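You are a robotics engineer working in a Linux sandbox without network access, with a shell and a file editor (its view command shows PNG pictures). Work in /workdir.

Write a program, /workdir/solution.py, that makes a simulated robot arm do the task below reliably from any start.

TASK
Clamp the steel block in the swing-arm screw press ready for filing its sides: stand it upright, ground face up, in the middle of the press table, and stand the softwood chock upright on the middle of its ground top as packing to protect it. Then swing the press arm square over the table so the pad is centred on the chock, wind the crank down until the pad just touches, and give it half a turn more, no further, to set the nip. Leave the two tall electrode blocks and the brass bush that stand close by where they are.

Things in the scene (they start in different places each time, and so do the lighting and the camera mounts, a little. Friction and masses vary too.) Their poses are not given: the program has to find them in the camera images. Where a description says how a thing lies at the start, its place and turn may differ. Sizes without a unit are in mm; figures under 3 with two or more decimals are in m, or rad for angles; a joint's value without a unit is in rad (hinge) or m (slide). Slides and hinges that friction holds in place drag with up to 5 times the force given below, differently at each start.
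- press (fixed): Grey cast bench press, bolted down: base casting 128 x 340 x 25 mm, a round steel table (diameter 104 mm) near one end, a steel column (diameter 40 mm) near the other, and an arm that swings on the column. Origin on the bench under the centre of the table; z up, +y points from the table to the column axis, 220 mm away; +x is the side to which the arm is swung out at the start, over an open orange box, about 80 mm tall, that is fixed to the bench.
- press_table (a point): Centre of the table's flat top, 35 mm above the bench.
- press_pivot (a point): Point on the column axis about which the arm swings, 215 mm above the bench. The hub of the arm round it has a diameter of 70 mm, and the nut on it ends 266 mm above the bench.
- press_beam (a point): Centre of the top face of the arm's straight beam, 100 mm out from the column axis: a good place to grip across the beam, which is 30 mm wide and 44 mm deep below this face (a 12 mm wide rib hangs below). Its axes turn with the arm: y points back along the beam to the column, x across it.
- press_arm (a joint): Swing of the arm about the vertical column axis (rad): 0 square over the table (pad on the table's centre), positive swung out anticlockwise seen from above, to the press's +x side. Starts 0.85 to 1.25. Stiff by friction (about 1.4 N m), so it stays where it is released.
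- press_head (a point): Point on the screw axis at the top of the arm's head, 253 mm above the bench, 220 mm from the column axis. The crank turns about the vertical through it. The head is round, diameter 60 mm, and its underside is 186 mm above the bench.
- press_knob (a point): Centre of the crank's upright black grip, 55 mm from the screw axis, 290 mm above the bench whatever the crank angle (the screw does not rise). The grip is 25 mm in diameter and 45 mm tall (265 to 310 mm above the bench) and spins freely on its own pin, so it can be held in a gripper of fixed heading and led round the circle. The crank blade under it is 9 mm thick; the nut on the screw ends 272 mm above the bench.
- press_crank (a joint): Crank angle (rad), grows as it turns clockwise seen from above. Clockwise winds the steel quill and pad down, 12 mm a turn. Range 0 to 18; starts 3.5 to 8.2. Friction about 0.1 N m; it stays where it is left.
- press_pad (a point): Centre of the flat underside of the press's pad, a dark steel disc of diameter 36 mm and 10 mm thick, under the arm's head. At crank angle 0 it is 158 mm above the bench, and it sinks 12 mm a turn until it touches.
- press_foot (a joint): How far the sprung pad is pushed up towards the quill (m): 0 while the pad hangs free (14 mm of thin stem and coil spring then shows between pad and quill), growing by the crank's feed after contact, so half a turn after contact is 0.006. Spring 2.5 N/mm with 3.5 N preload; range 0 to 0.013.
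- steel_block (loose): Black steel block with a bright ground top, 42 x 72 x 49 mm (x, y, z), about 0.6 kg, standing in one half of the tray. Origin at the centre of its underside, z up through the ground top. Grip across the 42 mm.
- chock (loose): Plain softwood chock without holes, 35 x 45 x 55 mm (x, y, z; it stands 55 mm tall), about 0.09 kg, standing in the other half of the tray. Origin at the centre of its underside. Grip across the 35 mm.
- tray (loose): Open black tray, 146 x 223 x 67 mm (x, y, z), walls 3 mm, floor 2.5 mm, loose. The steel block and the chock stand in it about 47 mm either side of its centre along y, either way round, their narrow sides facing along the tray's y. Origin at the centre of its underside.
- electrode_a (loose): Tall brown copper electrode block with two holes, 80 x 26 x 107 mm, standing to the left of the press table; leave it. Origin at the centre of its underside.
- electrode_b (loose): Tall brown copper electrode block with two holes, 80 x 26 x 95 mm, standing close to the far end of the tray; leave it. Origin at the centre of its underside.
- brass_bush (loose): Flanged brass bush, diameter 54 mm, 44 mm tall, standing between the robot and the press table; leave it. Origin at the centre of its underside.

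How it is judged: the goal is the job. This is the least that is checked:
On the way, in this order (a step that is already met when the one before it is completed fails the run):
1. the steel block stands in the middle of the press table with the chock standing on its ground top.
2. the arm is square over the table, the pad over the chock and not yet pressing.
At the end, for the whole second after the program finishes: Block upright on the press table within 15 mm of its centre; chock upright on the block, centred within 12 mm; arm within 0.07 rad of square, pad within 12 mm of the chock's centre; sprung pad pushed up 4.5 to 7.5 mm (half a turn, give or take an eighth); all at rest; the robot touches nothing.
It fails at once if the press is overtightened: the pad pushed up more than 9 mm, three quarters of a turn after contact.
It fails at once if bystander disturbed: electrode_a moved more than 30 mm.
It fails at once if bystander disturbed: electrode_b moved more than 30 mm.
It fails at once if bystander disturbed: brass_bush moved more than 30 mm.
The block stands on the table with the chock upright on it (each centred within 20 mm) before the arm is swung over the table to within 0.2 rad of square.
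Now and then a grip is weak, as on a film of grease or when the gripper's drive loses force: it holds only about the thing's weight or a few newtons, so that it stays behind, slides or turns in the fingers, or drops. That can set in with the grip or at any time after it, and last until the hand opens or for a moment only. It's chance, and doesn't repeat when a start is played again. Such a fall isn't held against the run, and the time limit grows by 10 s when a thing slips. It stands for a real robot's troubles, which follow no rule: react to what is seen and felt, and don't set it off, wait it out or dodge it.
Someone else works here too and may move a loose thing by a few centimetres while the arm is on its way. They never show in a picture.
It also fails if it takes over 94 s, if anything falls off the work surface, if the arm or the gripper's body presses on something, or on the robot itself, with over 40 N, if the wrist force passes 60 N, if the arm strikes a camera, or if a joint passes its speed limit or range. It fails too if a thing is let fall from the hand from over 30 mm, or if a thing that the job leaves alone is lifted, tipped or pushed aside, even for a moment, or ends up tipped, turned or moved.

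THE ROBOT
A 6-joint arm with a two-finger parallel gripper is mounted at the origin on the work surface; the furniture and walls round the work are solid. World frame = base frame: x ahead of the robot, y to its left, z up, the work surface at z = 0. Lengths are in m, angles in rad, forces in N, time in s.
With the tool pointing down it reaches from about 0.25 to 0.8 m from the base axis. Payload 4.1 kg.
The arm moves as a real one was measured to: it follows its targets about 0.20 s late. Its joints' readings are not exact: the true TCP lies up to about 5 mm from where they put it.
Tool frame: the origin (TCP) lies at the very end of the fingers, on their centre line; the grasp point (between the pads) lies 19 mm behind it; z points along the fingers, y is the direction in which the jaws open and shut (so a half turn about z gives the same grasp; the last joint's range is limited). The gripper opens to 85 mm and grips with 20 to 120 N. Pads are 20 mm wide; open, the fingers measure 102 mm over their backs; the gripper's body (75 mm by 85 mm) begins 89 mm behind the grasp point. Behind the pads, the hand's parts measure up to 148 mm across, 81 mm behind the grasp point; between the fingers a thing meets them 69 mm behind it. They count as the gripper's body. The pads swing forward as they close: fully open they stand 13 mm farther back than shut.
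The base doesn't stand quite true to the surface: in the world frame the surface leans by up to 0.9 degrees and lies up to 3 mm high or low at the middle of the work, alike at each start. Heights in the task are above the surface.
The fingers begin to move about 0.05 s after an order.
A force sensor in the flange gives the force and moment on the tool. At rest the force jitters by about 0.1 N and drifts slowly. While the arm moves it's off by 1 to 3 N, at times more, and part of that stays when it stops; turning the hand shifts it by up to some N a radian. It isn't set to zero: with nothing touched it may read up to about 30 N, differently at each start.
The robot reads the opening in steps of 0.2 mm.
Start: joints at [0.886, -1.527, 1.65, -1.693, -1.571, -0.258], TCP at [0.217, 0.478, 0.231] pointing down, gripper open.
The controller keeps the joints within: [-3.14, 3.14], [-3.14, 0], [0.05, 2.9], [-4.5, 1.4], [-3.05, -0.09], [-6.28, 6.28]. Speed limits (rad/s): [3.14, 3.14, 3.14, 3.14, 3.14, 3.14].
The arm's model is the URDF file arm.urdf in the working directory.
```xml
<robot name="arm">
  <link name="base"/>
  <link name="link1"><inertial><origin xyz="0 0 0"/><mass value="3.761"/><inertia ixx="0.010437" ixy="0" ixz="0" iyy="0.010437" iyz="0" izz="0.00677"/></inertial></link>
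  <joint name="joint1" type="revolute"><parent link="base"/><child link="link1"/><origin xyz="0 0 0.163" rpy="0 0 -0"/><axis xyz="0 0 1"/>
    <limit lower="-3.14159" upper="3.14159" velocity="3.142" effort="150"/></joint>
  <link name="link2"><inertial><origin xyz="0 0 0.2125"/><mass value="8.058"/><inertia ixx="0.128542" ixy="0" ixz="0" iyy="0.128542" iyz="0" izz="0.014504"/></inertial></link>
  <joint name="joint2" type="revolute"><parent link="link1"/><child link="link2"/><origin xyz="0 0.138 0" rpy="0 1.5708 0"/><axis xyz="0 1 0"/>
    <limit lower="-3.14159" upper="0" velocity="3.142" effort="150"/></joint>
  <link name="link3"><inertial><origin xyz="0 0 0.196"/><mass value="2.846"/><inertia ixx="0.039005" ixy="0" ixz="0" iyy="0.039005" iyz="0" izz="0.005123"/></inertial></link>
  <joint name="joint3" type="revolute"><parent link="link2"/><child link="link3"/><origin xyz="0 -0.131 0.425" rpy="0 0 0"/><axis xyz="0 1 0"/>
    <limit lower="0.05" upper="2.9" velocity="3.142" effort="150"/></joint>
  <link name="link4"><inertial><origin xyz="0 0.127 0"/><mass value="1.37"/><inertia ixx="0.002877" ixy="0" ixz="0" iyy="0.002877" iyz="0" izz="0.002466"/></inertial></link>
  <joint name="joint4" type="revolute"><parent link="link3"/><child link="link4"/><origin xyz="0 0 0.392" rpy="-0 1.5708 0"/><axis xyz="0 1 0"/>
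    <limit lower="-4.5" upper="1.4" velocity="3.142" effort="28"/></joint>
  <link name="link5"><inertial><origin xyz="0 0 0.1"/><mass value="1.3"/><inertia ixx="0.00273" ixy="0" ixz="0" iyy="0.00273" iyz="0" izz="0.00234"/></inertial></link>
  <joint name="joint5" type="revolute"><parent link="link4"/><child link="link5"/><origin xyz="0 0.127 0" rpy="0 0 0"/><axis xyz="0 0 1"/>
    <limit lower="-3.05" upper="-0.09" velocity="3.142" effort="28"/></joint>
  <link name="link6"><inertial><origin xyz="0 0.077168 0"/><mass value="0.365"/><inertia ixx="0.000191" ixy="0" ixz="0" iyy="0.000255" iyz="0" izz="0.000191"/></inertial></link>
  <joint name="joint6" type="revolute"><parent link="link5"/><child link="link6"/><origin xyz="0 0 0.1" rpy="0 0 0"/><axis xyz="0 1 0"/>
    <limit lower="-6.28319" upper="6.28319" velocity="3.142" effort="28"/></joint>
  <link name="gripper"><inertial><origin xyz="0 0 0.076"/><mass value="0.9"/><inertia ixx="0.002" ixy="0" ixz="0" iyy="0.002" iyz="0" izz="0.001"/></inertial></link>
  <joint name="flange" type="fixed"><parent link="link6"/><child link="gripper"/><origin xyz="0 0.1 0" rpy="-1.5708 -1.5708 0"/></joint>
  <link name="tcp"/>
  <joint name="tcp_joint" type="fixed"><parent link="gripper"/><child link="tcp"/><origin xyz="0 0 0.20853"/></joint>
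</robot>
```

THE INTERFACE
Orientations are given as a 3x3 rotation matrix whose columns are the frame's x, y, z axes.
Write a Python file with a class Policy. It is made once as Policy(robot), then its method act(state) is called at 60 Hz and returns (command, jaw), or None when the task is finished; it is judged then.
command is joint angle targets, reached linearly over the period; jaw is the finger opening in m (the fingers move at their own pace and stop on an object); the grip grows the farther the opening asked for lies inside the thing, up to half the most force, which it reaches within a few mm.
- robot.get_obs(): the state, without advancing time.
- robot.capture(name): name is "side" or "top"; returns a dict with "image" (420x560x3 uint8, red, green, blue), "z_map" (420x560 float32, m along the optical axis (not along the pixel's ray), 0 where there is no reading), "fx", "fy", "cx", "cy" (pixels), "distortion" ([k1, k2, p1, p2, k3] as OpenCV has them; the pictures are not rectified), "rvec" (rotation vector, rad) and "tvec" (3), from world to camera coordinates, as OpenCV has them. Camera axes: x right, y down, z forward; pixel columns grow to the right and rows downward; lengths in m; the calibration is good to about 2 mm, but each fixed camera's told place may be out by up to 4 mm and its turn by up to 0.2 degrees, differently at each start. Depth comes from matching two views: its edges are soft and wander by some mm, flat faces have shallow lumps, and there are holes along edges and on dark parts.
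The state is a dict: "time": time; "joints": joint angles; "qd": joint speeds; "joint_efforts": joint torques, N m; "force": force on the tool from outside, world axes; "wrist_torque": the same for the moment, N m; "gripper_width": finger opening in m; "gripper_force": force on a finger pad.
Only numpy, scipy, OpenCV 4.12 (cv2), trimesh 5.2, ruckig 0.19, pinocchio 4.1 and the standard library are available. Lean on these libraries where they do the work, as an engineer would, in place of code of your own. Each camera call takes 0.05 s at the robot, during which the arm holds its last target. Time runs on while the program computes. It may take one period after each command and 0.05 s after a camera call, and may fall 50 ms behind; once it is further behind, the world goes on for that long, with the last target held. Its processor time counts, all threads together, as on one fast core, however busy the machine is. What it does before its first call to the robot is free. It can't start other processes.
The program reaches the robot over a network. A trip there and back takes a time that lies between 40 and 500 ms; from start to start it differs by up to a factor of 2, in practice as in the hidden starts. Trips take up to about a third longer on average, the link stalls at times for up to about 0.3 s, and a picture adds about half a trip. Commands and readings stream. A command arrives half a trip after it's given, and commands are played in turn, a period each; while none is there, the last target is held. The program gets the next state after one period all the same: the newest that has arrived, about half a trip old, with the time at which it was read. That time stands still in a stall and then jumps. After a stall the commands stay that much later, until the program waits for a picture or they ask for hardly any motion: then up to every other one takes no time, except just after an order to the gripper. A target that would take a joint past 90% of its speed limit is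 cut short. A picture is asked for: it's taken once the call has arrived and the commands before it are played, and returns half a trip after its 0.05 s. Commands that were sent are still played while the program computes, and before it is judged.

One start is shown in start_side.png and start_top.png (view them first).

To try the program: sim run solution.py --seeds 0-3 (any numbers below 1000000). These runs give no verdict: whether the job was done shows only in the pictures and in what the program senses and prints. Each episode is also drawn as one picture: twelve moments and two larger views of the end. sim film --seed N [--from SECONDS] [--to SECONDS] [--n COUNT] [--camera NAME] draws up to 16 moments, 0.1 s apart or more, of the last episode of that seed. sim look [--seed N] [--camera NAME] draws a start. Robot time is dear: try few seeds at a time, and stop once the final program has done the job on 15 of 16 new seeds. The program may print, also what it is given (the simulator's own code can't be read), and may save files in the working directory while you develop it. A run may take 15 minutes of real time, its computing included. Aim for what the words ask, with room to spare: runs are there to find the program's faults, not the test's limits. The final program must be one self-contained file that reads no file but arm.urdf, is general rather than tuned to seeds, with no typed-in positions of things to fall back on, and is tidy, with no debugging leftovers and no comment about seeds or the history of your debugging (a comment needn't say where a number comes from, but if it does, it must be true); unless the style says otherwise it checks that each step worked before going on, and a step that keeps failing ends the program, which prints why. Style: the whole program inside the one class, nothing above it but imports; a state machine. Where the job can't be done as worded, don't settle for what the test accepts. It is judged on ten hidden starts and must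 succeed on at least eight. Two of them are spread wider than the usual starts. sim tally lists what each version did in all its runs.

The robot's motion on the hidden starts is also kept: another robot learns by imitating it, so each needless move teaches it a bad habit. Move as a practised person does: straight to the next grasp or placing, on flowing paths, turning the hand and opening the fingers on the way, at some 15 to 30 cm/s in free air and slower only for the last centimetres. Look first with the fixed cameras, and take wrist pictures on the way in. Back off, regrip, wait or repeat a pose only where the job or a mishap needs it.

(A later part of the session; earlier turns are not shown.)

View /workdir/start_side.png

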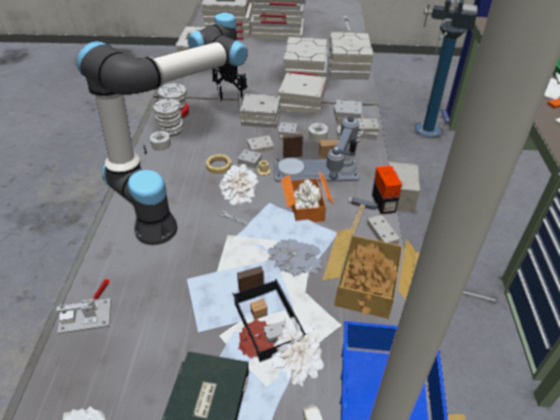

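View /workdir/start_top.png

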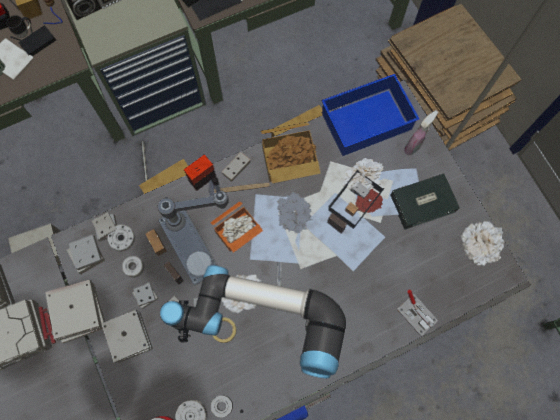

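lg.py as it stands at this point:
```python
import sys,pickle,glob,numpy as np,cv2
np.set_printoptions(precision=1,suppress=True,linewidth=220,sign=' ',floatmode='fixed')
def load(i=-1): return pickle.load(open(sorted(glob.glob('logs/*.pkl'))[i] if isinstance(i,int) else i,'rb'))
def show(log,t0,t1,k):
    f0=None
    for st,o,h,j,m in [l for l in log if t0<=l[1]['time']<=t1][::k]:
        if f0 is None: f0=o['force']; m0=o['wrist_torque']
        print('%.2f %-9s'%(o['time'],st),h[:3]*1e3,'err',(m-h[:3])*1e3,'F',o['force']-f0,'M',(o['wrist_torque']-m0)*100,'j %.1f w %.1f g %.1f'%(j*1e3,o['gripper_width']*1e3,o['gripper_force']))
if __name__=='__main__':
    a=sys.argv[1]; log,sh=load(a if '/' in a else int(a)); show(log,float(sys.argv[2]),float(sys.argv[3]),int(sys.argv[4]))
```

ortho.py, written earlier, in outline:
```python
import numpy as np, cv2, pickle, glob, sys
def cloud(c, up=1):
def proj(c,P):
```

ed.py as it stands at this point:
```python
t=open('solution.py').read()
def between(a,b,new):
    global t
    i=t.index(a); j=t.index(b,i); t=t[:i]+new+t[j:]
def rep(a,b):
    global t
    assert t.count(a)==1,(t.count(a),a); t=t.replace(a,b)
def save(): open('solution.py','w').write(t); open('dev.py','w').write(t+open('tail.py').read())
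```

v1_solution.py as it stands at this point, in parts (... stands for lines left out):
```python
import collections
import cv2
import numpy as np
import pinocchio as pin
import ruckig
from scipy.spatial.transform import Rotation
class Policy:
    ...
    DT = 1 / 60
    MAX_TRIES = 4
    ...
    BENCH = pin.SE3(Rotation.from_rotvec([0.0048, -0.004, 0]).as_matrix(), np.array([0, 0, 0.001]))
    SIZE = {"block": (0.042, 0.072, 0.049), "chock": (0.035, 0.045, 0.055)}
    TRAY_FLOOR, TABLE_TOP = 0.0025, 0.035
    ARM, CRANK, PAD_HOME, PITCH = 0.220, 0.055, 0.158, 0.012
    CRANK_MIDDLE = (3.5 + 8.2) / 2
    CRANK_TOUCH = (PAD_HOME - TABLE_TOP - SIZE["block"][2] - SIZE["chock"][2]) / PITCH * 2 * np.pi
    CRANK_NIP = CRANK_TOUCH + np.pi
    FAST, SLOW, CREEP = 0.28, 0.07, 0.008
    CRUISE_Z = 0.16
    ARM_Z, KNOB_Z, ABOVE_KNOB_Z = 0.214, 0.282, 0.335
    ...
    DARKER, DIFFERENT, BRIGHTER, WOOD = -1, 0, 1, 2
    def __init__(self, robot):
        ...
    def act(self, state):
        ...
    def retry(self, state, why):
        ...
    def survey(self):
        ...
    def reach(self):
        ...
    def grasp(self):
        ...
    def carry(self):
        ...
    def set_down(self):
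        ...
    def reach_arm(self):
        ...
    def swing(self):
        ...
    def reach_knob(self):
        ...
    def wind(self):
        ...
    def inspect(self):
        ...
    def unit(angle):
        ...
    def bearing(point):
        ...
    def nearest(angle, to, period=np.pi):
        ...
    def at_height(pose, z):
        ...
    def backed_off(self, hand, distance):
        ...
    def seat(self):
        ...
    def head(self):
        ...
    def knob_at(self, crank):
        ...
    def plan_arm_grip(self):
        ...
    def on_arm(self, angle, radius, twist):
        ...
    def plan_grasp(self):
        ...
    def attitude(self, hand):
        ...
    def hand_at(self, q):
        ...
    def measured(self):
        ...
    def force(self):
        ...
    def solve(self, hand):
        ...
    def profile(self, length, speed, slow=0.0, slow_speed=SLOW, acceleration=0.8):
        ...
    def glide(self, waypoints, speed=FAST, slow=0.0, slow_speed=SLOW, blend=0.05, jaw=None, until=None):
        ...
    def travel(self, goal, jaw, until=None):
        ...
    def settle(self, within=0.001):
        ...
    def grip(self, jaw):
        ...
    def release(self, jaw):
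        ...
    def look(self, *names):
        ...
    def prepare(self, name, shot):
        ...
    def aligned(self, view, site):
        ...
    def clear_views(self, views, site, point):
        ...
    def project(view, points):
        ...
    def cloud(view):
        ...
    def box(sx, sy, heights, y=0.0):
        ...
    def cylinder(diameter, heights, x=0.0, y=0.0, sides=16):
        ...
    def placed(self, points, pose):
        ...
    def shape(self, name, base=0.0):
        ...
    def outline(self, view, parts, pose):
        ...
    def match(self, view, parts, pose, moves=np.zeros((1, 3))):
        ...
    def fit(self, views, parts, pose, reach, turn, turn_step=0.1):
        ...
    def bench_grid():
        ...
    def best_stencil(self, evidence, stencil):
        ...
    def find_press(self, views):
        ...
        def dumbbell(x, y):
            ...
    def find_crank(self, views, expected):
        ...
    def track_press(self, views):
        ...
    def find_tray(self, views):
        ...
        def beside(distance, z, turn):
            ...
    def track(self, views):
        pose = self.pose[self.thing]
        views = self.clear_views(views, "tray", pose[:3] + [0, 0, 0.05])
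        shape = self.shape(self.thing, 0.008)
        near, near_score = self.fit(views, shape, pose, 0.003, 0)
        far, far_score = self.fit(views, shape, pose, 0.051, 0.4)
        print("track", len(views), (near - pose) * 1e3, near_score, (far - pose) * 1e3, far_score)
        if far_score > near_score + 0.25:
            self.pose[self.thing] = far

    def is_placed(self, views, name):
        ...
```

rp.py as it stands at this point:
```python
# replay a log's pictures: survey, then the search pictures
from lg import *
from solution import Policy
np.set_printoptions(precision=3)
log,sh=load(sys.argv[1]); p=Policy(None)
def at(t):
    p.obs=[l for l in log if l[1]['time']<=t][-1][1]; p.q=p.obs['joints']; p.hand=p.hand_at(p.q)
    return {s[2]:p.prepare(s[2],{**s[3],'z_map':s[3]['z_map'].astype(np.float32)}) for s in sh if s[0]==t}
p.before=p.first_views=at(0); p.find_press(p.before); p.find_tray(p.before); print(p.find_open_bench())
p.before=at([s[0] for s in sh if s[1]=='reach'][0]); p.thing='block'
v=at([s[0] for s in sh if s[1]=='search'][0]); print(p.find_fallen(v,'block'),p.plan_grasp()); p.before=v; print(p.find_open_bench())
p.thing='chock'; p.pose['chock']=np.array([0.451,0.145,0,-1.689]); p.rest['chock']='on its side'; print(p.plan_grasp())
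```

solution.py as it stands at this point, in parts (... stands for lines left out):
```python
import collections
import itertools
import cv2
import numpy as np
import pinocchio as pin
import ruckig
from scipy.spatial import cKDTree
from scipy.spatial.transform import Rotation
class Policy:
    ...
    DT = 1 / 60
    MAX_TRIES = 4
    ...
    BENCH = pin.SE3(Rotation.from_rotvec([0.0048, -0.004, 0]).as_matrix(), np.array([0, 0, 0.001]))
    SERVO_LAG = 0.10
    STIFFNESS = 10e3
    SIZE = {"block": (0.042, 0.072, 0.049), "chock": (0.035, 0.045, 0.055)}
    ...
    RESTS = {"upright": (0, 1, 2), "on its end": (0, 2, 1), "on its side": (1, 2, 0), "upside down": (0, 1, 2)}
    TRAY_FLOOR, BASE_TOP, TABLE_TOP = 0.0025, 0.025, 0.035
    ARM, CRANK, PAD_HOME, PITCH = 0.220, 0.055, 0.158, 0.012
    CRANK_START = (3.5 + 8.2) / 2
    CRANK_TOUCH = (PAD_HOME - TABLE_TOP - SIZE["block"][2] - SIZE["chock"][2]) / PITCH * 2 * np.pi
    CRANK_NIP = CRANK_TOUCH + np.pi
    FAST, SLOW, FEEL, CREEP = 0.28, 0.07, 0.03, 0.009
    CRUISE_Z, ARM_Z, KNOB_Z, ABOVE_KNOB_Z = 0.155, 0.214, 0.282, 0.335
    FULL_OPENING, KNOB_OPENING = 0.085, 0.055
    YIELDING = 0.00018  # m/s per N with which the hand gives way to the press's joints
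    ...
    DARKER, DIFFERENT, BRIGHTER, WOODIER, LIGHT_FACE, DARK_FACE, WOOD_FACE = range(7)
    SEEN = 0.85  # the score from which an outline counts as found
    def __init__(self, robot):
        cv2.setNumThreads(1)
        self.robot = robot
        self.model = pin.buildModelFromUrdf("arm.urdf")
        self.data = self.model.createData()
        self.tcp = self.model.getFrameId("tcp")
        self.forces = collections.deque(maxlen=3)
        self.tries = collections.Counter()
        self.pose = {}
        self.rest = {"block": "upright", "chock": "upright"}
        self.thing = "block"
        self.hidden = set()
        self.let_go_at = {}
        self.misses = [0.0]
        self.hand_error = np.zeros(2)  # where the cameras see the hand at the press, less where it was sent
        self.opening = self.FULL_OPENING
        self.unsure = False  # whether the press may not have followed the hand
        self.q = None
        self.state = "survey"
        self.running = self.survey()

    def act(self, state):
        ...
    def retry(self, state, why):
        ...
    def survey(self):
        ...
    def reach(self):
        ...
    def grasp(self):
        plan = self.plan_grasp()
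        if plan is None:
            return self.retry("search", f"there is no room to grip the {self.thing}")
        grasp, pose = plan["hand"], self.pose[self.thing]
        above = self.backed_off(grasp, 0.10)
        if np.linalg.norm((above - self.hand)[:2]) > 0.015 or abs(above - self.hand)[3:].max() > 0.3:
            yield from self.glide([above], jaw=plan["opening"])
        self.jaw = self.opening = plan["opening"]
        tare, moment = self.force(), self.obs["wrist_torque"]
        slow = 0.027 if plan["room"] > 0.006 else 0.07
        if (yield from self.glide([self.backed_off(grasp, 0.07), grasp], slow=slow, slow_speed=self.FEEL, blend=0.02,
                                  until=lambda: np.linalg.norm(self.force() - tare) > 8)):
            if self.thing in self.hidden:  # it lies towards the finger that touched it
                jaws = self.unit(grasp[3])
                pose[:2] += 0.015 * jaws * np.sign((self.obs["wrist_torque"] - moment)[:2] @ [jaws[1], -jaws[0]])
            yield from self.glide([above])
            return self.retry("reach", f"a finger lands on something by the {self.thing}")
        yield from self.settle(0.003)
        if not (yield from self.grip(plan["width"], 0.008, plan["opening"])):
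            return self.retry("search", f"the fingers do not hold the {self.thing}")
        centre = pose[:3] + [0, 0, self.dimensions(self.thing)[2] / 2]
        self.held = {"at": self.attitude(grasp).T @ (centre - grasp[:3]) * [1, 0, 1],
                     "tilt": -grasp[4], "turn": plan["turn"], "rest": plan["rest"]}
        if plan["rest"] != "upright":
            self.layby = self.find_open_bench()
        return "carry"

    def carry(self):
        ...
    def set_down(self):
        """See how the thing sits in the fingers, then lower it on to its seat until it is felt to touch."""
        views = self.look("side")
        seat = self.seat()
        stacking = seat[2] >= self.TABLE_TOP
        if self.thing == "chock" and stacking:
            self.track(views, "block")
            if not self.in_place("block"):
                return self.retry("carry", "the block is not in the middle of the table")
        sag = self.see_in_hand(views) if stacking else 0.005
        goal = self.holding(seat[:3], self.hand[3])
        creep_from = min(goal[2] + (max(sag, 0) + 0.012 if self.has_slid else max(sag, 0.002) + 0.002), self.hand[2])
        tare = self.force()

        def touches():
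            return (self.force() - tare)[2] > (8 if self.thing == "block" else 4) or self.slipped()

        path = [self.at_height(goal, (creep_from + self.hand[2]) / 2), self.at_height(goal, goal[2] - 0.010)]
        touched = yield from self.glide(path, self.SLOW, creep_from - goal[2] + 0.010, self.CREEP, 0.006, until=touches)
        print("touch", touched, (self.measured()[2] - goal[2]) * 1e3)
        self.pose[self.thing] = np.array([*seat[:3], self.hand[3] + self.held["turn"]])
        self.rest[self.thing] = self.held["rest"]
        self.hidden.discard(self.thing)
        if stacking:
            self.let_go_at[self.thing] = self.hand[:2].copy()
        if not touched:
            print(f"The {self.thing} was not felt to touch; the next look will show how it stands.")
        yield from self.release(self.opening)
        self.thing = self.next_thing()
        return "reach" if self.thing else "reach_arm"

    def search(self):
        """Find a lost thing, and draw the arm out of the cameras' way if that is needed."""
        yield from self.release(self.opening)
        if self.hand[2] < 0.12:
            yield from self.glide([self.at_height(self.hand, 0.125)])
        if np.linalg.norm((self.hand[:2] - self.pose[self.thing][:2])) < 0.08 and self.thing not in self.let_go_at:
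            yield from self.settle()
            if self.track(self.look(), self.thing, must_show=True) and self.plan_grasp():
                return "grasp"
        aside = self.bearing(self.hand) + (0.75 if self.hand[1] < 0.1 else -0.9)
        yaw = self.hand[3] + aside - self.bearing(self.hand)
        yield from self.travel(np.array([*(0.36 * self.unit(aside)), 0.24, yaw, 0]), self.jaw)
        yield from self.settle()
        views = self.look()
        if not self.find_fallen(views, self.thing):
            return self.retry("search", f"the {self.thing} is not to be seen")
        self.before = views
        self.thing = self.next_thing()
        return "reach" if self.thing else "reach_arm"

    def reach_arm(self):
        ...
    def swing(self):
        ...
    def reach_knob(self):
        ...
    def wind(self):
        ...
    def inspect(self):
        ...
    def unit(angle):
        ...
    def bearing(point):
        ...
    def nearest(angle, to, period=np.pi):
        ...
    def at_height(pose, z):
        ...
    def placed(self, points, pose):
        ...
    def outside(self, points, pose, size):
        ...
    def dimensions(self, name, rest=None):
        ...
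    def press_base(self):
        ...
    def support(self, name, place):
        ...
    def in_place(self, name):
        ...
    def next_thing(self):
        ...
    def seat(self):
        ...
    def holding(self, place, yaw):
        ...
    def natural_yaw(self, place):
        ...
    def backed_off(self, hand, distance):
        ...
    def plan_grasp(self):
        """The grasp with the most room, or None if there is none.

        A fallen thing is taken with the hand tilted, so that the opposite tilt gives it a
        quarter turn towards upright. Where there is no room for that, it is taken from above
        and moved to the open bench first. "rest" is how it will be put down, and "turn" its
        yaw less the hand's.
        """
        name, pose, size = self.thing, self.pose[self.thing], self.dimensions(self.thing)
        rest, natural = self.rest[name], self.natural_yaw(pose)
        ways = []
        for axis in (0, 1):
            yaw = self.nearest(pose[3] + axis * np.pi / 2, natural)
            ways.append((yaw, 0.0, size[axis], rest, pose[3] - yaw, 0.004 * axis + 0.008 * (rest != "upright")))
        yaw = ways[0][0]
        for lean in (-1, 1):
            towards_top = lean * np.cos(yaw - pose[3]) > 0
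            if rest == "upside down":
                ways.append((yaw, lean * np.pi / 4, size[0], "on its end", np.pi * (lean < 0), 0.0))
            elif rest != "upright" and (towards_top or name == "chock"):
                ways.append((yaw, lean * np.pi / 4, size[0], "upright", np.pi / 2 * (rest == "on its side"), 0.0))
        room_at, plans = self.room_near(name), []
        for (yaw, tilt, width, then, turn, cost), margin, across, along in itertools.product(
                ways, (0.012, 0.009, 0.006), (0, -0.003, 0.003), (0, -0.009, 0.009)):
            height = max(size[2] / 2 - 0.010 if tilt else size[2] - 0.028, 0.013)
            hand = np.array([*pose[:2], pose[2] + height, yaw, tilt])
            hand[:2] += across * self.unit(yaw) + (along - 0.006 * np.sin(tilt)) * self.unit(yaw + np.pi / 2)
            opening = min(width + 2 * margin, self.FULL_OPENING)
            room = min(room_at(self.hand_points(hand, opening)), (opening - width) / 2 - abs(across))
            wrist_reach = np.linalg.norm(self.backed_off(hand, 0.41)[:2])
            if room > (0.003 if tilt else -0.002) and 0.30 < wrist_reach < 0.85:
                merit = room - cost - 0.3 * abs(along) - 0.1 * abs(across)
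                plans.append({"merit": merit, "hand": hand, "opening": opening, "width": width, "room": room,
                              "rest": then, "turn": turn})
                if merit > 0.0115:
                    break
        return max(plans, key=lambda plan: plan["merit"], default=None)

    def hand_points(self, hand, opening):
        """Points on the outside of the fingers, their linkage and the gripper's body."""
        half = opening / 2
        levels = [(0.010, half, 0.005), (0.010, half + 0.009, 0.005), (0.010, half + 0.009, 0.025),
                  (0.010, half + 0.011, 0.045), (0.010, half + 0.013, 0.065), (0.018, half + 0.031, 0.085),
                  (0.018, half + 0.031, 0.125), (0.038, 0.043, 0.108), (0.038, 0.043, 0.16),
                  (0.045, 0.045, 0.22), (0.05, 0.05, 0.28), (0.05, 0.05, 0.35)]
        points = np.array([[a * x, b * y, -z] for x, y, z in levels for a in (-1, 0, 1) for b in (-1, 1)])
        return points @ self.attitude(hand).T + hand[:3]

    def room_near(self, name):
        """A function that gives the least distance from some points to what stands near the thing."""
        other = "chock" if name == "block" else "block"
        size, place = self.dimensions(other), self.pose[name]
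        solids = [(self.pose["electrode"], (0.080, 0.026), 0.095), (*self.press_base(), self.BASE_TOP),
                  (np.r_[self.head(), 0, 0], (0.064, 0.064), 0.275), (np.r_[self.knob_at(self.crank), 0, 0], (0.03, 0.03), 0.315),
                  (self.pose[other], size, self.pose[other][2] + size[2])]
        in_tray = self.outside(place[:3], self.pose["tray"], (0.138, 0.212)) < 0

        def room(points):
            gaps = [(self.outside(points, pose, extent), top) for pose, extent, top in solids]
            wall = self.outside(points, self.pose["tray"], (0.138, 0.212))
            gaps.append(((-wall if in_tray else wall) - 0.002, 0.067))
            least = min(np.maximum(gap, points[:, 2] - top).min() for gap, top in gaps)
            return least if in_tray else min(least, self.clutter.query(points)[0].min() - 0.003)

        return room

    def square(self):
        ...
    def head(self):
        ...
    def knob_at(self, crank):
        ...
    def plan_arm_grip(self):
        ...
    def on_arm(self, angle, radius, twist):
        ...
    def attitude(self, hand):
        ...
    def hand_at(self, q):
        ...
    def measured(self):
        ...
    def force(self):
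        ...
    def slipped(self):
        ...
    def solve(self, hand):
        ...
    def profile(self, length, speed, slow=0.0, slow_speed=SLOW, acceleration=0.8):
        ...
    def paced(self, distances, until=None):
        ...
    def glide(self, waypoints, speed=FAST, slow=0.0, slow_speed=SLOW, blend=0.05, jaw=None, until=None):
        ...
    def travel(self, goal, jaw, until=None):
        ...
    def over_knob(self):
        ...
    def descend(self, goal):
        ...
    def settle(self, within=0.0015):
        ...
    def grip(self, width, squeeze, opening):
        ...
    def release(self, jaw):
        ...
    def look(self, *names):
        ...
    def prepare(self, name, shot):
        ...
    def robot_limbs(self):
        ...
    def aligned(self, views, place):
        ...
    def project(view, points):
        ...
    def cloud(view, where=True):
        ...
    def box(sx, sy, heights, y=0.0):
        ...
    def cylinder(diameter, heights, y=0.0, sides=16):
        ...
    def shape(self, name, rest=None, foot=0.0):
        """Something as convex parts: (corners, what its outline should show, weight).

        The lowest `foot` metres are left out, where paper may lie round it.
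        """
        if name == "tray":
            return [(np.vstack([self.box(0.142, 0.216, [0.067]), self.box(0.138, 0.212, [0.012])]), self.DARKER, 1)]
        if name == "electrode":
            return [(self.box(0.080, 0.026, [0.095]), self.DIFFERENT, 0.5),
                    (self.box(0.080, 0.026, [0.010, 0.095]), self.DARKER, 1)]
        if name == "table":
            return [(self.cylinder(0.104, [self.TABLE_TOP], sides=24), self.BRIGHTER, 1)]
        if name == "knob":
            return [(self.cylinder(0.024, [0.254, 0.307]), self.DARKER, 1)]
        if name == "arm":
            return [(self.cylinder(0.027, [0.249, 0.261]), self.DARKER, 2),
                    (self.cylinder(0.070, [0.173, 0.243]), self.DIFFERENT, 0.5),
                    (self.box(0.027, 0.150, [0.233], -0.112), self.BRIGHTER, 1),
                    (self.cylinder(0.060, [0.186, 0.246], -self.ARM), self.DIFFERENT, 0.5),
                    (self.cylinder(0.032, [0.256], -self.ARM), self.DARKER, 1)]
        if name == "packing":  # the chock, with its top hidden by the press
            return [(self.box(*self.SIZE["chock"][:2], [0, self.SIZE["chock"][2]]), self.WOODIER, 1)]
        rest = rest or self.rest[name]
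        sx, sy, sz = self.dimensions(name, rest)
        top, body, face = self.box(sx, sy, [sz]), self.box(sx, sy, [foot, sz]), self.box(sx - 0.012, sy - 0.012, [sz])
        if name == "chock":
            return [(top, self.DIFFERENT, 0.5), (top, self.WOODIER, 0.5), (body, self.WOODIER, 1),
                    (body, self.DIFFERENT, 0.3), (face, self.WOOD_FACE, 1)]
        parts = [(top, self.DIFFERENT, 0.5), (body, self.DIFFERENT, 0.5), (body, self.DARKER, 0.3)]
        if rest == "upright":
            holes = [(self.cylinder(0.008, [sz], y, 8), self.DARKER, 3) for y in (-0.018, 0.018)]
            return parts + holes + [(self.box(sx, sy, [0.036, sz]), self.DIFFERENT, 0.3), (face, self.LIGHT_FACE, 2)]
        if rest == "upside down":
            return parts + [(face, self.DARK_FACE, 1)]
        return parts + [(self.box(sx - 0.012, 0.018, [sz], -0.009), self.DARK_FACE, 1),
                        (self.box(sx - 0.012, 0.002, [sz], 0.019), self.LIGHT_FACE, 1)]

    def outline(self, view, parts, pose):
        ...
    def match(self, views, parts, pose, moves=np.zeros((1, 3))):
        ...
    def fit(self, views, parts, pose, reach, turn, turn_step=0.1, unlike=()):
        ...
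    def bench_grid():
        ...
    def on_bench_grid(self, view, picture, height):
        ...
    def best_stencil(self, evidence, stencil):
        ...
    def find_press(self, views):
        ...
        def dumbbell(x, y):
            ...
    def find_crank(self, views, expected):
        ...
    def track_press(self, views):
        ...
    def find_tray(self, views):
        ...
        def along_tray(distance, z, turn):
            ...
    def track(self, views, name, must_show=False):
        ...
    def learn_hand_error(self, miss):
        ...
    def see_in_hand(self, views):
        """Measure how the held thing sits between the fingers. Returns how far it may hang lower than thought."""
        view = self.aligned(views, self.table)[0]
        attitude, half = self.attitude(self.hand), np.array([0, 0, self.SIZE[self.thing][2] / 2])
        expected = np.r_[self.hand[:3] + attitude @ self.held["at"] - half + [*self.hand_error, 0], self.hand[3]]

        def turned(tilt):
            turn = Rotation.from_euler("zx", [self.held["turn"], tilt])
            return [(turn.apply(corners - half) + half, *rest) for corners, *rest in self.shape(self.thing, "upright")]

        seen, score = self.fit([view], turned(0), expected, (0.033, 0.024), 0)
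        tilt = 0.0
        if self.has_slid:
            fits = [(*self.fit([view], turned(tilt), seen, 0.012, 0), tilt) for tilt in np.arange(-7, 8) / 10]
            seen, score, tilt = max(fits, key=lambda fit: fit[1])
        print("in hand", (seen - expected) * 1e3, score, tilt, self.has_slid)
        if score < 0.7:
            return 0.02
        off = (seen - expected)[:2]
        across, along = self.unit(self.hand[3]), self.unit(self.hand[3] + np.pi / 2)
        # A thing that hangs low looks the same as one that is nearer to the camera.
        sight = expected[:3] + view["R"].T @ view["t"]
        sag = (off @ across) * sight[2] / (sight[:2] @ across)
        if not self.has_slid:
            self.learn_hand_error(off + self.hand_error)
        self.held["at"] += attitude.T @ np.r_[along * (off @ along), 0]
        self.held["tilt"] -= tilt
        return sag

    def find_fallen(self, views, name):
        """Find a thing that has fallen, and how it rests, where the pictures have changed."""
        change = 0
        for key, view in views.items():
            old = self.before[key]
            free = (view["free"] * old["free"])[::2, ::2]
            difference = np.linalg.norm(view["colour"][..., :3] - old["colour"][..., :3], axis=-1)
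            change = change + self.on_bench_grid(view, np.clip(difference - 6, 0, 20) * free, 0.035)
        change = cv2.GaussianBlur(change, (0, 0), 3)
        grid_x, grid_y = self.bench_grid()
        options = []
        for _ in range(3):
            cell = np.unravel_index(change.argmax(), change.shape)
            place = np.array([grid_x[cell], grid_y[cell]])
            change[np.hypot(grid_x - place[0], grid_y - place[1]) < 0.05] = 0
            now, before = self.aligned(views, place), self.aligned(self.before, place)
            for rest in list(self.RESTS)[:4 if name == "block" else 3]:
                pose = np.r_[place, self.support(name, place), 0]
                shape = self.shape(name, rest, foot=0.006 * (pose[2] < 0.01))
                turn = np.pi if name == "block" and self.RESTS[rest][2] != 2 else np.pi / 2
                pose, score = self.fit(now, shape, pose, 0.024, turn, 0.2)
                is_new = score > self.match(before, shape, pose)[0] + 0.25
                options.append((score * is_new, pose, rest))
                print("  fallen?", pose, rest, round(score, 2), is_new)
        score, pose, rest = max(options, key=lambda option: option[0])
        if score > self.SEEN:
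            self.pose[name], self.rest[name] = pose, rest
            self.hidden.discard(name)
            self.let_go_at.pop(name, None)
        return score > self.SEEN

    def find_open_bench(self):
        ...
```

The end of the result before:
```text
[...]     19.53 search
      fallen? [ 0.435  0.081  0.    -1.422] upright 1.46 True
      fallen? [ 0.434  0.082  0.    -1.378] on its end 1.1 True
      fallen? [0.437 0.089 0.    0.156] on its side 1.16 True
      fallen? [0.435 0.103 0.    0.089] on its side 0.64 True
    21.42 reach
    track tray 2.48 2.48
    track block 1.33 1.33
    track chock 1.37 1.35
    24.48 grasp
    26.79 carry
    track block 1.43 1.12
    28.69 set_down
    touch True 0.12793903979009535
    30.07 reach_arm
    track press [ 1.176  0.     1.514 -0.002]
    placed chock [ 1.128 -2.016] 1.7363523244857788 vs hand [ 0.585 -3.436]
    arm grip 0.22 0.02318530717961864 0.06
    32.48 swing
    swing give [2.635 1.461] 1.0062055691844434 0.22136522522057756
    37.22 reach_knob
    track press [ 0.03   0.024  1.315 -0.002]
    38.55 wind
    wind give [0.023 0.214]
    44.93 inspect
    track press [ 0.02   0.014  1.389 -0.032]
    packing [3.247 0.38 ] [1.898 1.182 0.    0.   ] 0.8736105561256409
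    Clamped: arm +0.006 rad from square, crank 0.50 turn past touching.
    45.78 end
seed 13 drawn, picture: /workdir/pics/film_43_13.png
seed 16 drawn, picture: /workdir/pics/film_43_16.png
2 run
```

```bash
cd /workdir; sim film --seed 13 --from 21.5 --to 24.9 --n 6 --camera top; cat > sh2.py <<'E'
from lg import *; from ortho import proj
T=[]
for f,P in (('logs/1799219490_2307.pkl',[.385,.2,.02]),('logs/1799219490_2304.pkl',[.423,.156,.03]),('logs/1799219126_2194.pkl',[.38,-.05,.02]),('logs/1799219490_2300.pkl',[.435,.08,.02])):
    log,sh=load(f); col=[]
    for t,st,n,c,h in [s for s in sh if s[1]=='search'][:2]:
        u,v=np.round(proj(c,P)[0]).astype(int); r=22
        col.append(cv2.resize(np.ascontiguousarray(c['image'][v-r:v+r,u-r:u+r,::-1]),(440,440),interpolation=cv2.INTER_CUBIC))
    T.append(np.vstack(col))
cv2.imwrite('pics/a.png',np.hstack(T))
E
python3 sh2.py; python3 lg.py logs/1799219490_2307.pkl 20.6 21.5 8
```

View /workdir/pics/a.png

View /workdir/pics/film_43_13.png

```text
picture: /workdir/pics/part_0_13.png
20.60 grasp     [ 382.9  198.3   16.9] err [-2.8  2.0  3.4] F [ 0.0  0.0  0.0] M [ 0.0  0.0  0.0] j 66.0 w 65.9 g 0.0
20.73 grasp     [ 384.7  196.9   14.6] err [-2.3  1.7  2.9] F [-1.0  0.1 -0.4] M [-0.6  0.8  0.6] j 66.0 w 65.9 g 0.0
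20.87 grasp     [ 384.8  196.8   14.5] err [-0.4  0.3  0.5] F [-0.7  0.2 -0.4] M [-0.2 -0.7  0.6] j 34.0 w 65.9 g 0.0
21.00 grasp     [ 384.8  196.8   14.5] err [ 0.1  0.1  0.1] F [-0.3  0.8 -0.7] M [ 12.0 -15.6  18.8] j 34.0 w 56.3 g 0.3
21.13 grasp     [ 384.8  196.8   14.5] err [ 0.4  0.0  0.5] F [-0.6 -0.3  4.5] M [-68.7 -86.0   3.1] j 66.0 w 46.6 g 63.2
21.27 grasp     [ 384.8  196.8   14.5] err [ 0.2  0.0  0.2] F [-2.7  1.2 -3.4] M [50.9 80.0 -9.6] j 66.0 w 49.0 g 4.3
21.40 search    [ 384.8  196.8   14.5] err [-0.0 -0.0 -0.0] F [-0.8 -0.1 -0.5] M [ 0.7  1.0  1.3] j 66.0 w 65.7 g 0.0
```

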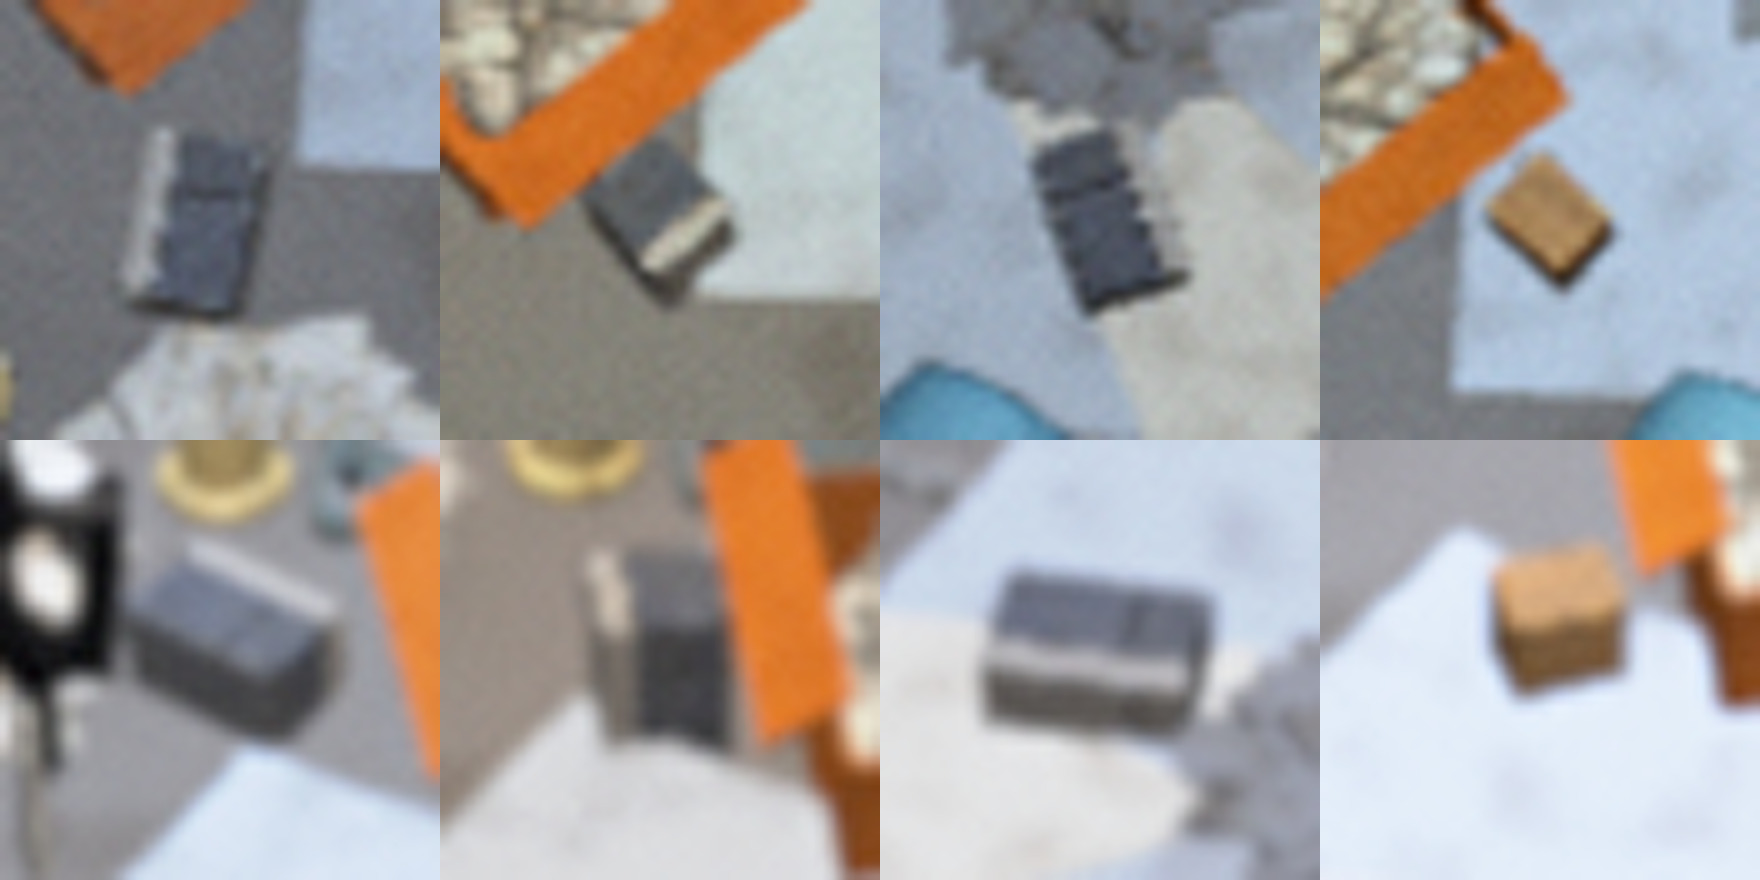

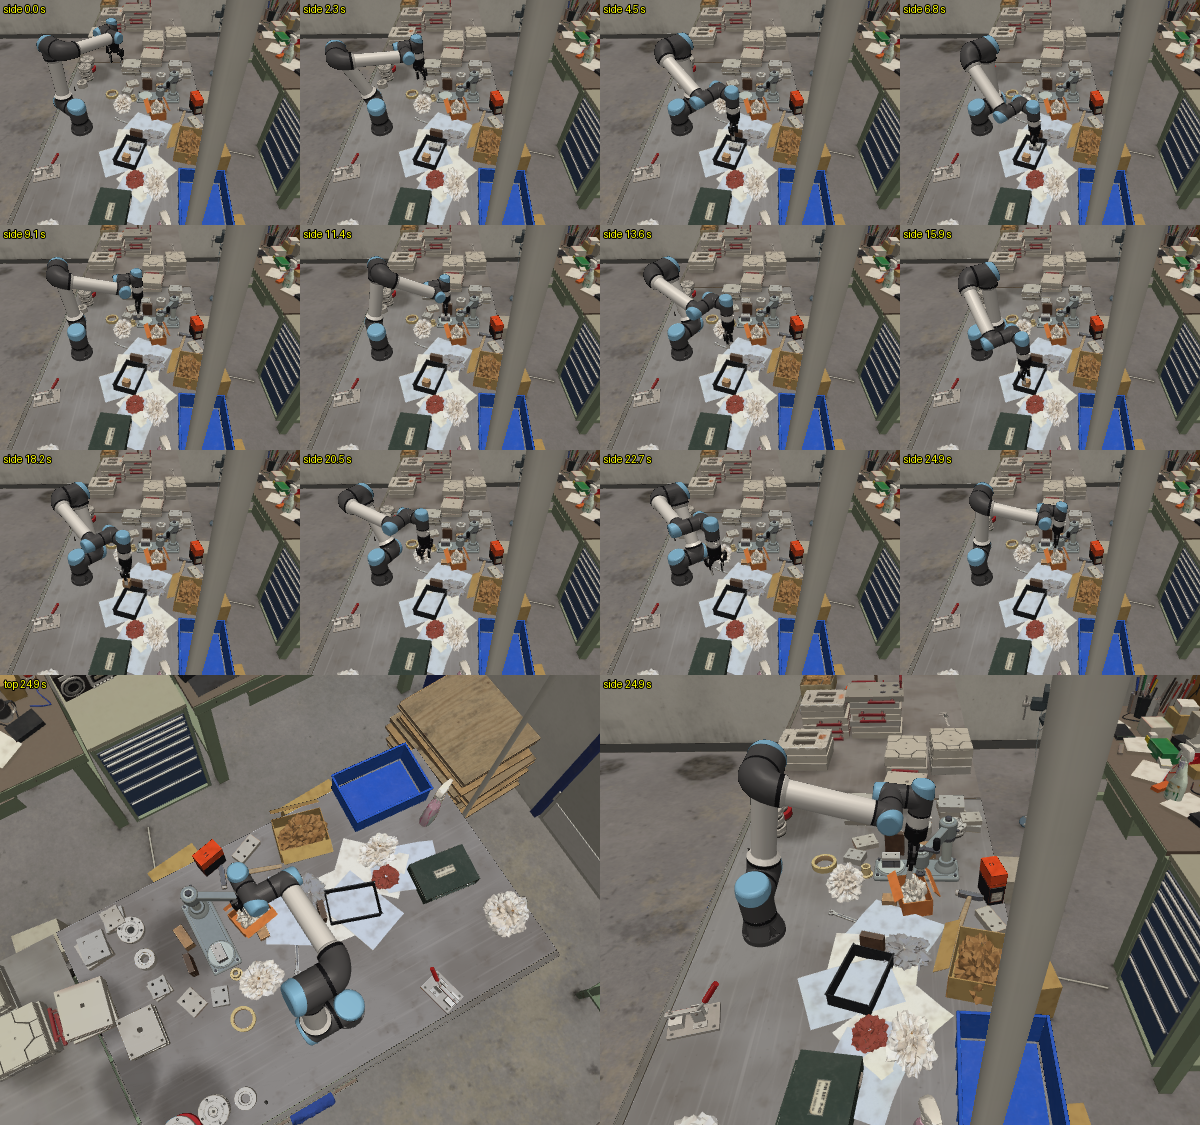

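```bash
cd /workdir; cat > e5.py <<'E'
from ed import *
rep("""        return parts + [(self.box(sx - 0.012, 0.018, [sz], -0.009), self.DARK_FACE, 1),
                        (self.box(sx - 0.012, 0.002, [sz], 0.019), self.LIGHT_FACE, 1)]""",
"""        return parts + [(self.box(sx, 0.010, [sz], 0.0195), self.BRIGHTER, 0.7),
                        (self.box(sx, 0.039, [sz], -0.005), self.DARKER, 0.5),
                        (self.box(sx - 0.012, 0.018, [sz], -0.007), self.DARK_FACE, 1),
                        (self.box(sx - 0.012, 0.002, [sz], 0.0195), self.LIGHT_FACE, 2)]""")
rep("""            return parts + [(face, self.DARK_FACE, 1)]""","""            return parts + [(self.box(sx, sy, [0.010, sz]), self.DARKER, 0.5), (face, self.DARK_FACE, 1)]""")
rep(""",
                  (np.r_[self.head(), 0, 0], (0.064, 0.064), 0.275), (np.r_[self.knob_at(self.crank), 0, 0], (0.03, 0.03), 0.315),
""",""",
""")
rep(""", (0.038, 0.043, 0.16),
                  (0.045, 0.045, 0.22), (0.05, 0.05, 0.28), (0.05, 0.05, 0.35)]""",", (0.038, 0.043, 0.16)]")
rep("""            wrist_reach = np.linalg.norm(self.backed_off(hand, 0.41)[:2])
            if room > (0.003 if tilt else -0.002) and 0.30 < wrist_reach < 0.85:""","""            if room > (0.003 if tilt else -0.002) and self.wrist_fits(hand):""")
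rep("""    def hand_points(""",'''    def wrist_fits(self, hand):
        """Whether the wrist can come to this pose along the fingers' line, clear of the press's arm and knob."""
        line = hand[:2] - np.linspace(0, 0.41, 12)[:, None] * self.attitude(hand)[:2, 2]
        press = np.vstack([np.linspace(self.column, self.head(), 5), self.knob_at(self.crank)])
        gaps = np.linalg.norm(line[:, None] - press, axis=-1) - ([0.035] * 5 + [0.013])
        return gaps.min() > (0.12 if hand[4] else 0.058) and 0.30 < np.linalg.norm(line[-1]) < 0.85

    def hand_points(''')
rep("""plan["opening"])):
            return self.retry("search", f"the fingers do not hold""","""plan["opening"])):
            if self.thing in self.fallen and abs(self.held_width - plan["width"] + 0.003) > 0.005:
                self.ruled_out = self.rest[self.thing]
            return self.retry("search", f"the fingers do not hold""")
rep("        self.hidden = set()\n","        self.hidden, self.fallen = set(), set()\n        self.ruled_out = None  # a way of resting that the felt width has disproved\n")
rep("""        if not touched:
            print(f"The {self.thing} was not felt to touch; the next look will show how it stands.")
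        yield from self.release(self.opening)
""","""        if not touched:
            return self.retry("search", f"the {self.thing} is not felt to touch")
        yield from self.release(self.opening)
""")
rep("""        if np.linalg.norm((self.hand[:2] - self.pose[self.thing][:2])) < 0.08 and self.thing not in self.let_go_at:""",
"""        pose = self.pose[self.thing]
        if np.linalg.norm(self.hand[:2] - pose[:2]) < 0.08 and not self.in_place(self.thing) and not self.ruled_out:""")
rep("""        if self.hand[2] < 0.12:
            yield from self.glide([self.at_height(self.hand, 0.125)])
""","""        clear = self.pose[self.thing][2] + 0.12
        if self.hand[2] < clear - 0.02:
            yield from self.glide([self.at_height(self.hand, clear)])
""")
rep("old = self.before[key]","old = self.first_views[key]")
rep("self.aligned(self.before, place)","self.aligned(self.first_views, place)")
rep("""        for _ in range(3):
            cell""","""        for _ in range(4):
            cell""")
rep("""            for rest in list(self.RESTS)[:4 if name == "block" else 3]:
""","""            for rest in self.RESTS:
                if rest == self.ruled_out or (name, rest) == ("chock", "upside down"):
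                    continue
""")
rep("options.append((score * is_new, pose, rest))","options.append((score * is_new - 0.2 * (rest == \"upside down\"), pose, rest))")
rep("""            self.let_go_at.pop(name, None)
""","""            self.fallen.add(name)
            self.let_go_at.pop(name, None)
        self.ruled_out = None
""")
rep("        print(\"in hand\", (seen - expected) * 1e3, score, tilt, self.has_slid)","        print(\"in hand\", (seen - expected) * 1e3, score, tilt, self.has_slid, '.')")
save()
E
python3 e5.py; sed -i "s/^p.thing='chock'.*//; s/p.find_fallen(v,'block'),p.plan_grasp()/p.find_fallen(v,sys.argv[2]),p.plan_grasp()/; s/p.thing='block'/p.thing=sys.argv[2]/" rp.py; for a in "1799219126_2194.pkl block" "1799219490_2307.pkl block" "1799219490_2304.pkl block" "1799219490_2300.pkl chock"; do python3 rp.py logs/$a | grep -E "True"; echo; done
python3 - <<'E'
from lg import *
log,sh=load('logs/1799219490_2304.pkl')
Q=np.array([l[1]['qd'] for l in log]); 
for i in np.where(abs(Q).max(1)>1.6)[0][::4]: print(log[i][0],log[i][1]['time'],Q[i],log[i][2]*100,log[i][1]['joints'])
E
```

```text
  fallen? [ 0.376 -0.052  0.000  1.422] upright 0.95 True
  fallen? [ 0.392 -0.048  0.000 -1.800] on its end 0.65 True
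  fallen? [ 0.379 -0.052  0.000  3.000] on its side 1.71 True
  fallen? [ 0.378 -0.051  0.000  1.444] upside down 1.74 True
  fallen? [ 0.374 -0.093  0.000  1.422] upright 0.52 True
  fallen? [ 0.367 -0.077  0.000  3.133] on its end 0.47 True
  fallen? [ 0.355 -0.063  0.000  1.622] on its side 0.45 True
  fallen? [ 0.365 -0.065  0.000 -0.133] upside down 0.64 True
  fallen? [ 0.398 -0.082  0.000  2.911] on its end 0.53 True
  fallen? [ 0.401 -0.066  0.000 -1.533] on its side 0.62 True
  fallen? [ 0.389 -0.068  0.000 -0.200] upside down 0.6 True
True {'merit': np.float64(0.006500000000000006), 'hand': array([ 0.380, -0.048,  0.013, -3.283,  0.785]), 'opening': 0.085, 'width': np.float64(0.072), 'room': np.float64(0.006500000000000006), 'rest': 'upright', 'turn': 1.5707963267948966}

  fallen? [ 0.367 -0.390  0.003  0.578] on its side 0.64 True
  fallen? [ 0.381  0.203  0.000  0.867] upright 0.62 True
  fallen? [ 0.392  0.197  0.000 -0.578] on its end 0.67 True
  fallen? [ 0.392  0.202  0.000 -0.644] on its side 0.97 True
  fallen? [ 0.381  0.199  0.000  0.933] upside down 1.46 True
  fallen? [ 0.400  0.235  0.000  0.956] upright 0.65 True
  fallen? [ 0.364  0.219  0.000 -0.667] on its end 0.81 True
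  fallen? [ 0.385  0.207  0.000 -0.644] on its side 1.17 True
  fallen? [ 0.381  0.200  0.000  0.933] upside down 1.46 True
  fallen? [ 0.419 -0.310  0.003 -0.711] on its end 0.79 True
  fallen? [ 0.423 -0.300  0.003  2.600] on its side 1.17 True
  fallen? [ 0.418 -0.298  0.003  1.044] upside down 1.11 True
True {'merit': np.float64(0.012), 'hand': array([ 0.384,  0.197,  0.015, -2.208, -0.785]), 'opening': np.float64(0.066), 'width': np.float64(0.042), 'room': np.float64(0.012), 'rest': 'on its end', 'turn': 3.141592653589793}

  fallen? [ 0.423  0.157  0.000  1.800] on its end 1.64 True
  fallen? [ 0.425  0.170  0.000  1.756] on its side 1.11 True
  fallen? [ 0.428  0.167  0.000  0.089] upside down 1.11 True
  fallen? [ 0.496 -0.330  0.003  0.822] on its side 0.98 True
  fallen? [ 0.427 -0.232  0.003 -2.511] on its side 0.97 True
  fallen? [ 0.422  0.173  0.000  0.378] on its end 0.82 True
  fallen? [ 0.424  0.174  0.000  1.778] on its side 1.06 True
  fallen? [ 0.429  0.173  0.000  0.133] upside down 1.01 True
True {'merit': np.float64(0.004), 'hand': array([ 0.423,  0.157,  0.044, -1.342,  0.000]), 'opening': np.float64(0.066), 'width': np.float64(0.042), 'room': np.float64(0.012), 'rest': 'on its end', 'turn': np.float64(3.141592653589793)}

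  fallen? [ 0.435  0.081  0.000 -1.422] upright 1.46 True
  fallen? [ 0.434  0.082  0.000 -1.378] on its end 1.1 True
  fallen? [ 0.437  0.089  0.000  0.156] on its side 1.16 True
  fallen? [ 0.468  0.324  0.035 -1.622] upright -0.02 True
  fallen? [ 0.473  0.334  0.035  1.600] on its end -0.04 True
  fallen? [ 0.467  0.342  0.035  0.067] on its side -0.13 True
True {'merit': np.float64(0.012), 'hand': array([ 0.435,  0.081,  0.027, -1.422,  0.000]), 'opening': np.float64(0.059000000000000004), 'width': np.float64(0.035), 'room': np.float64(0.012), 'rest': 'upright', 'turn': np.float64(0.0)}

carry 19.725 [-0.4 -0.3  0.2  0.1 -0.0 -1.6] [ 40.1   9.9  15.5 -89.0   0.0] [-0.0 -1.7  2.0 -1.9 -1.6 -0.5]
carry 19.7917 [-0.4 -0.3  0.2  0.1  0.0 -1.6] [ 39.7   8.8  15.5 -80.7   0.0] [-0.1 -1.7  2.0 -1.9 -1.6 -0.6]
carry 19.8583 [-0.4 -0.3  0.2  0.1  0.0 -1.6] [ 39.3   7.8  15.5 -72.4   0.0] [-0.1 -1.8  2.1 -1.9 -1.6 -0.7]
carry 19.925 [-0.4 -0.3  0.2  0.1  0.0 -1.7] [ 38.9   6.7  15.5 -64.1   0.0] [-0.1 -1.8  2.1 -1.9 -1.6 -0.8]
carry 19.9917 [-0.4 -0.2  0.2  0.1  0.0 -1.7] [ 38.5   5.7  15.5 -55.8   0.0] [-0.1 -1.8  2.1 -1.9 -1.6 -0.9]
carry 20.0583 [-0.4 -0.2  0.2  0.1 -0.0 -1.7] [ 38.1   4.6  15.5 -47.5   0.0] [-0.2 -1.8  2.1 -1.9 -1.6 -1.1]
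carry 20.125 [-0.4 -0.2  0.2  0.1 -0.0 -1.7] [ 37.7   3.6  15.5 -39.2   0.0] [-0.2 -1.8  2.1 -1.8 -1.6 -1.2]
carry 20.1917 [-0.5 -0.2  0.2  0.1 -0.0 -1.7] [ 37.3   2.5  15.5 -30.9   0.0] [-0.2 -1.8  2.1 -1.8 -1.6 -1.3]
carry 20.2583 [-0.5 -0.2  0.1  0.1  0.0 -1.7] [ 37.0   1.5  15.5 -22.6   0.0] [-0.3 -1.9  2.1 -1.8 -1.6 -1.4]
carry 20.325 [-0.5 -0.2  0.1  0.1 -0.0 -1.7] [ 36.6   0.5  15.2 -14.5   0.0] [-0.3 -1.9  2.1 -1.8 -1.6 -1.5]
carry 20.3917 [-0.5 -0.2  0.1  0.0 -0.0 -1.7] [36.2 -0.4 14.3 -7.3  0.0] [-0.3 -1.9  2.1 -1.8 -1.6 -1.6]
carry 20.4583 [-0.5 -0.1  0.2 -0.1  0.0 -1.7] [36.0 -0.9 12.7 -3.4  0.0] [-0.4 -1.9  2.2 -1.8 -1.6 -1.7]
carry 29.95 [ 0.3 -0.3  1.2 -2.0 -0.3 -0.1] [  48.7   35.4   12.3  173.5   35.1] [ 0.4 -1.4  1.7 -2.1 -1.6 -2.9]
carry 30.0167 [ 0.2 -0.4  1.4 -2.3 -0.4  0.0] [  48.7   35.4   11.4  173.5   44.4] [ 0.4 -1.4  1.8 -2.2 -1.6 -2.9]
carry 30.0833 [ 0.2 -0.2  1.4 -2.4 -0.4  0.1] [  48.7   35.4   10.6  173.5   53.4] [ 0.4 -1.4  1.9 -2.4 -1.7 -2.9]
carry 30.15 [ 0.2 -0.1  1.2 -2.4 -0.4  0.1] [  48.7   35.4    9.9  173.5   61.7] [ 0.5 -1.4  2.0 -2.5 -1.7 -2.9]
carry 30.2167 [ 0.2  0.1  1.1 -2.4 -0.4  0.0] [  48.7   35.4    9.3  173.5   68.4] [ 0.5 -1.4  2.1 -2.7 -1.7 -2.9]
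carry 30.2833 [ 0.2  0.3  1.0 -2.4 -0.4 -0.0] [  48.7   35.4    8.8  173.5   73.4] [ 0.5 -1.4  2.2 -2.8 -1.7 -2.9]
carry 30.35 [ 0.2  0.5  0.8 -2.4 -0.4 -0.0] [  48.7   35.4    8.5  173.5   76.6] [ 0.5 -1.4  2.2 -3.0 -1.8 -2.9]
carry 30.4167 [ 0.2  0.5  0.6 -1.8 -0.3 -0.0] [  48.7   35.4    8.4  173.5   78.1] [ 0.5 -1.3  2.3 -3.2 -1.8 -2.9]
reach 33.0167 [-0.2 -0.6 -0.5  1.9  0.3  0.0] [  48.7   35.3    8.4  173.5   52.6] [ 0.5 -1.3  2.3 -3.2 -1.8 -2.9]
reach 33.0833 [-0.2 -0.6 -0.7  2.3  0.4  0.0] [  48.7   35.3    9.5  173.5   44.3] [ 0.5 -1.3  2.2 -3.1 -1.8 -2.9]
reach 33.15 [-0.2 -0.5 -0.9  2.4  0.4 -0.0] [  48.7   35.3   10.6  173.5   36.0] [ 0.5 -1.4  2.2 -2.9 -1.7 -2.9]
reach 33.2167 [-0.2 -0.3 -1.0  2.4  0.4 -0.0] [  48.7   35.3   11.8  173.5   27.7] [ 0.5 -1.4  2.1 -2.8 -1.7 -2.9]
reach 33.2833 [-0.2 -0.1 -1.2  2.4  0.4 -0.1] [  48.7   35.3   12.9  173.5   19.5] [ 0.5 -1.4  2.0 -2.6 -1.7 -2.9]
reach 33.35 [-0.2  0.1 -1.3  2.4  0.4 -0.1] [  48.6   34.9   14.0  172.9   11.4] [ 0.5 -1.4  2.0 -2.4 -1.7 -2.9]
reach 33.4167 [-0.2  0.2 -1.4  2.4  0.4 -0.1] [  48.4   33.9   14.9  171.1    4.7] [ 0.4 -1.4  1.9 -2.3 -1.6 -2.9]
reach 33.4833 [-0.3  0.3 -1.4  2.4  0.4 -0.1] [  48.0   32.4   15.4  168.4    1.0] [ 0.4 -1.4  1.8 -2.1 -1.6 -2.9]
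reach 33.55 [-0.4  0.1 -0.9  1.7  0.3 -0.1] [  47.6   30.7   15.5  165.4    0.0] [ 0.4 -1.4  1.7 -2.0 -1.6 -2.9]
```

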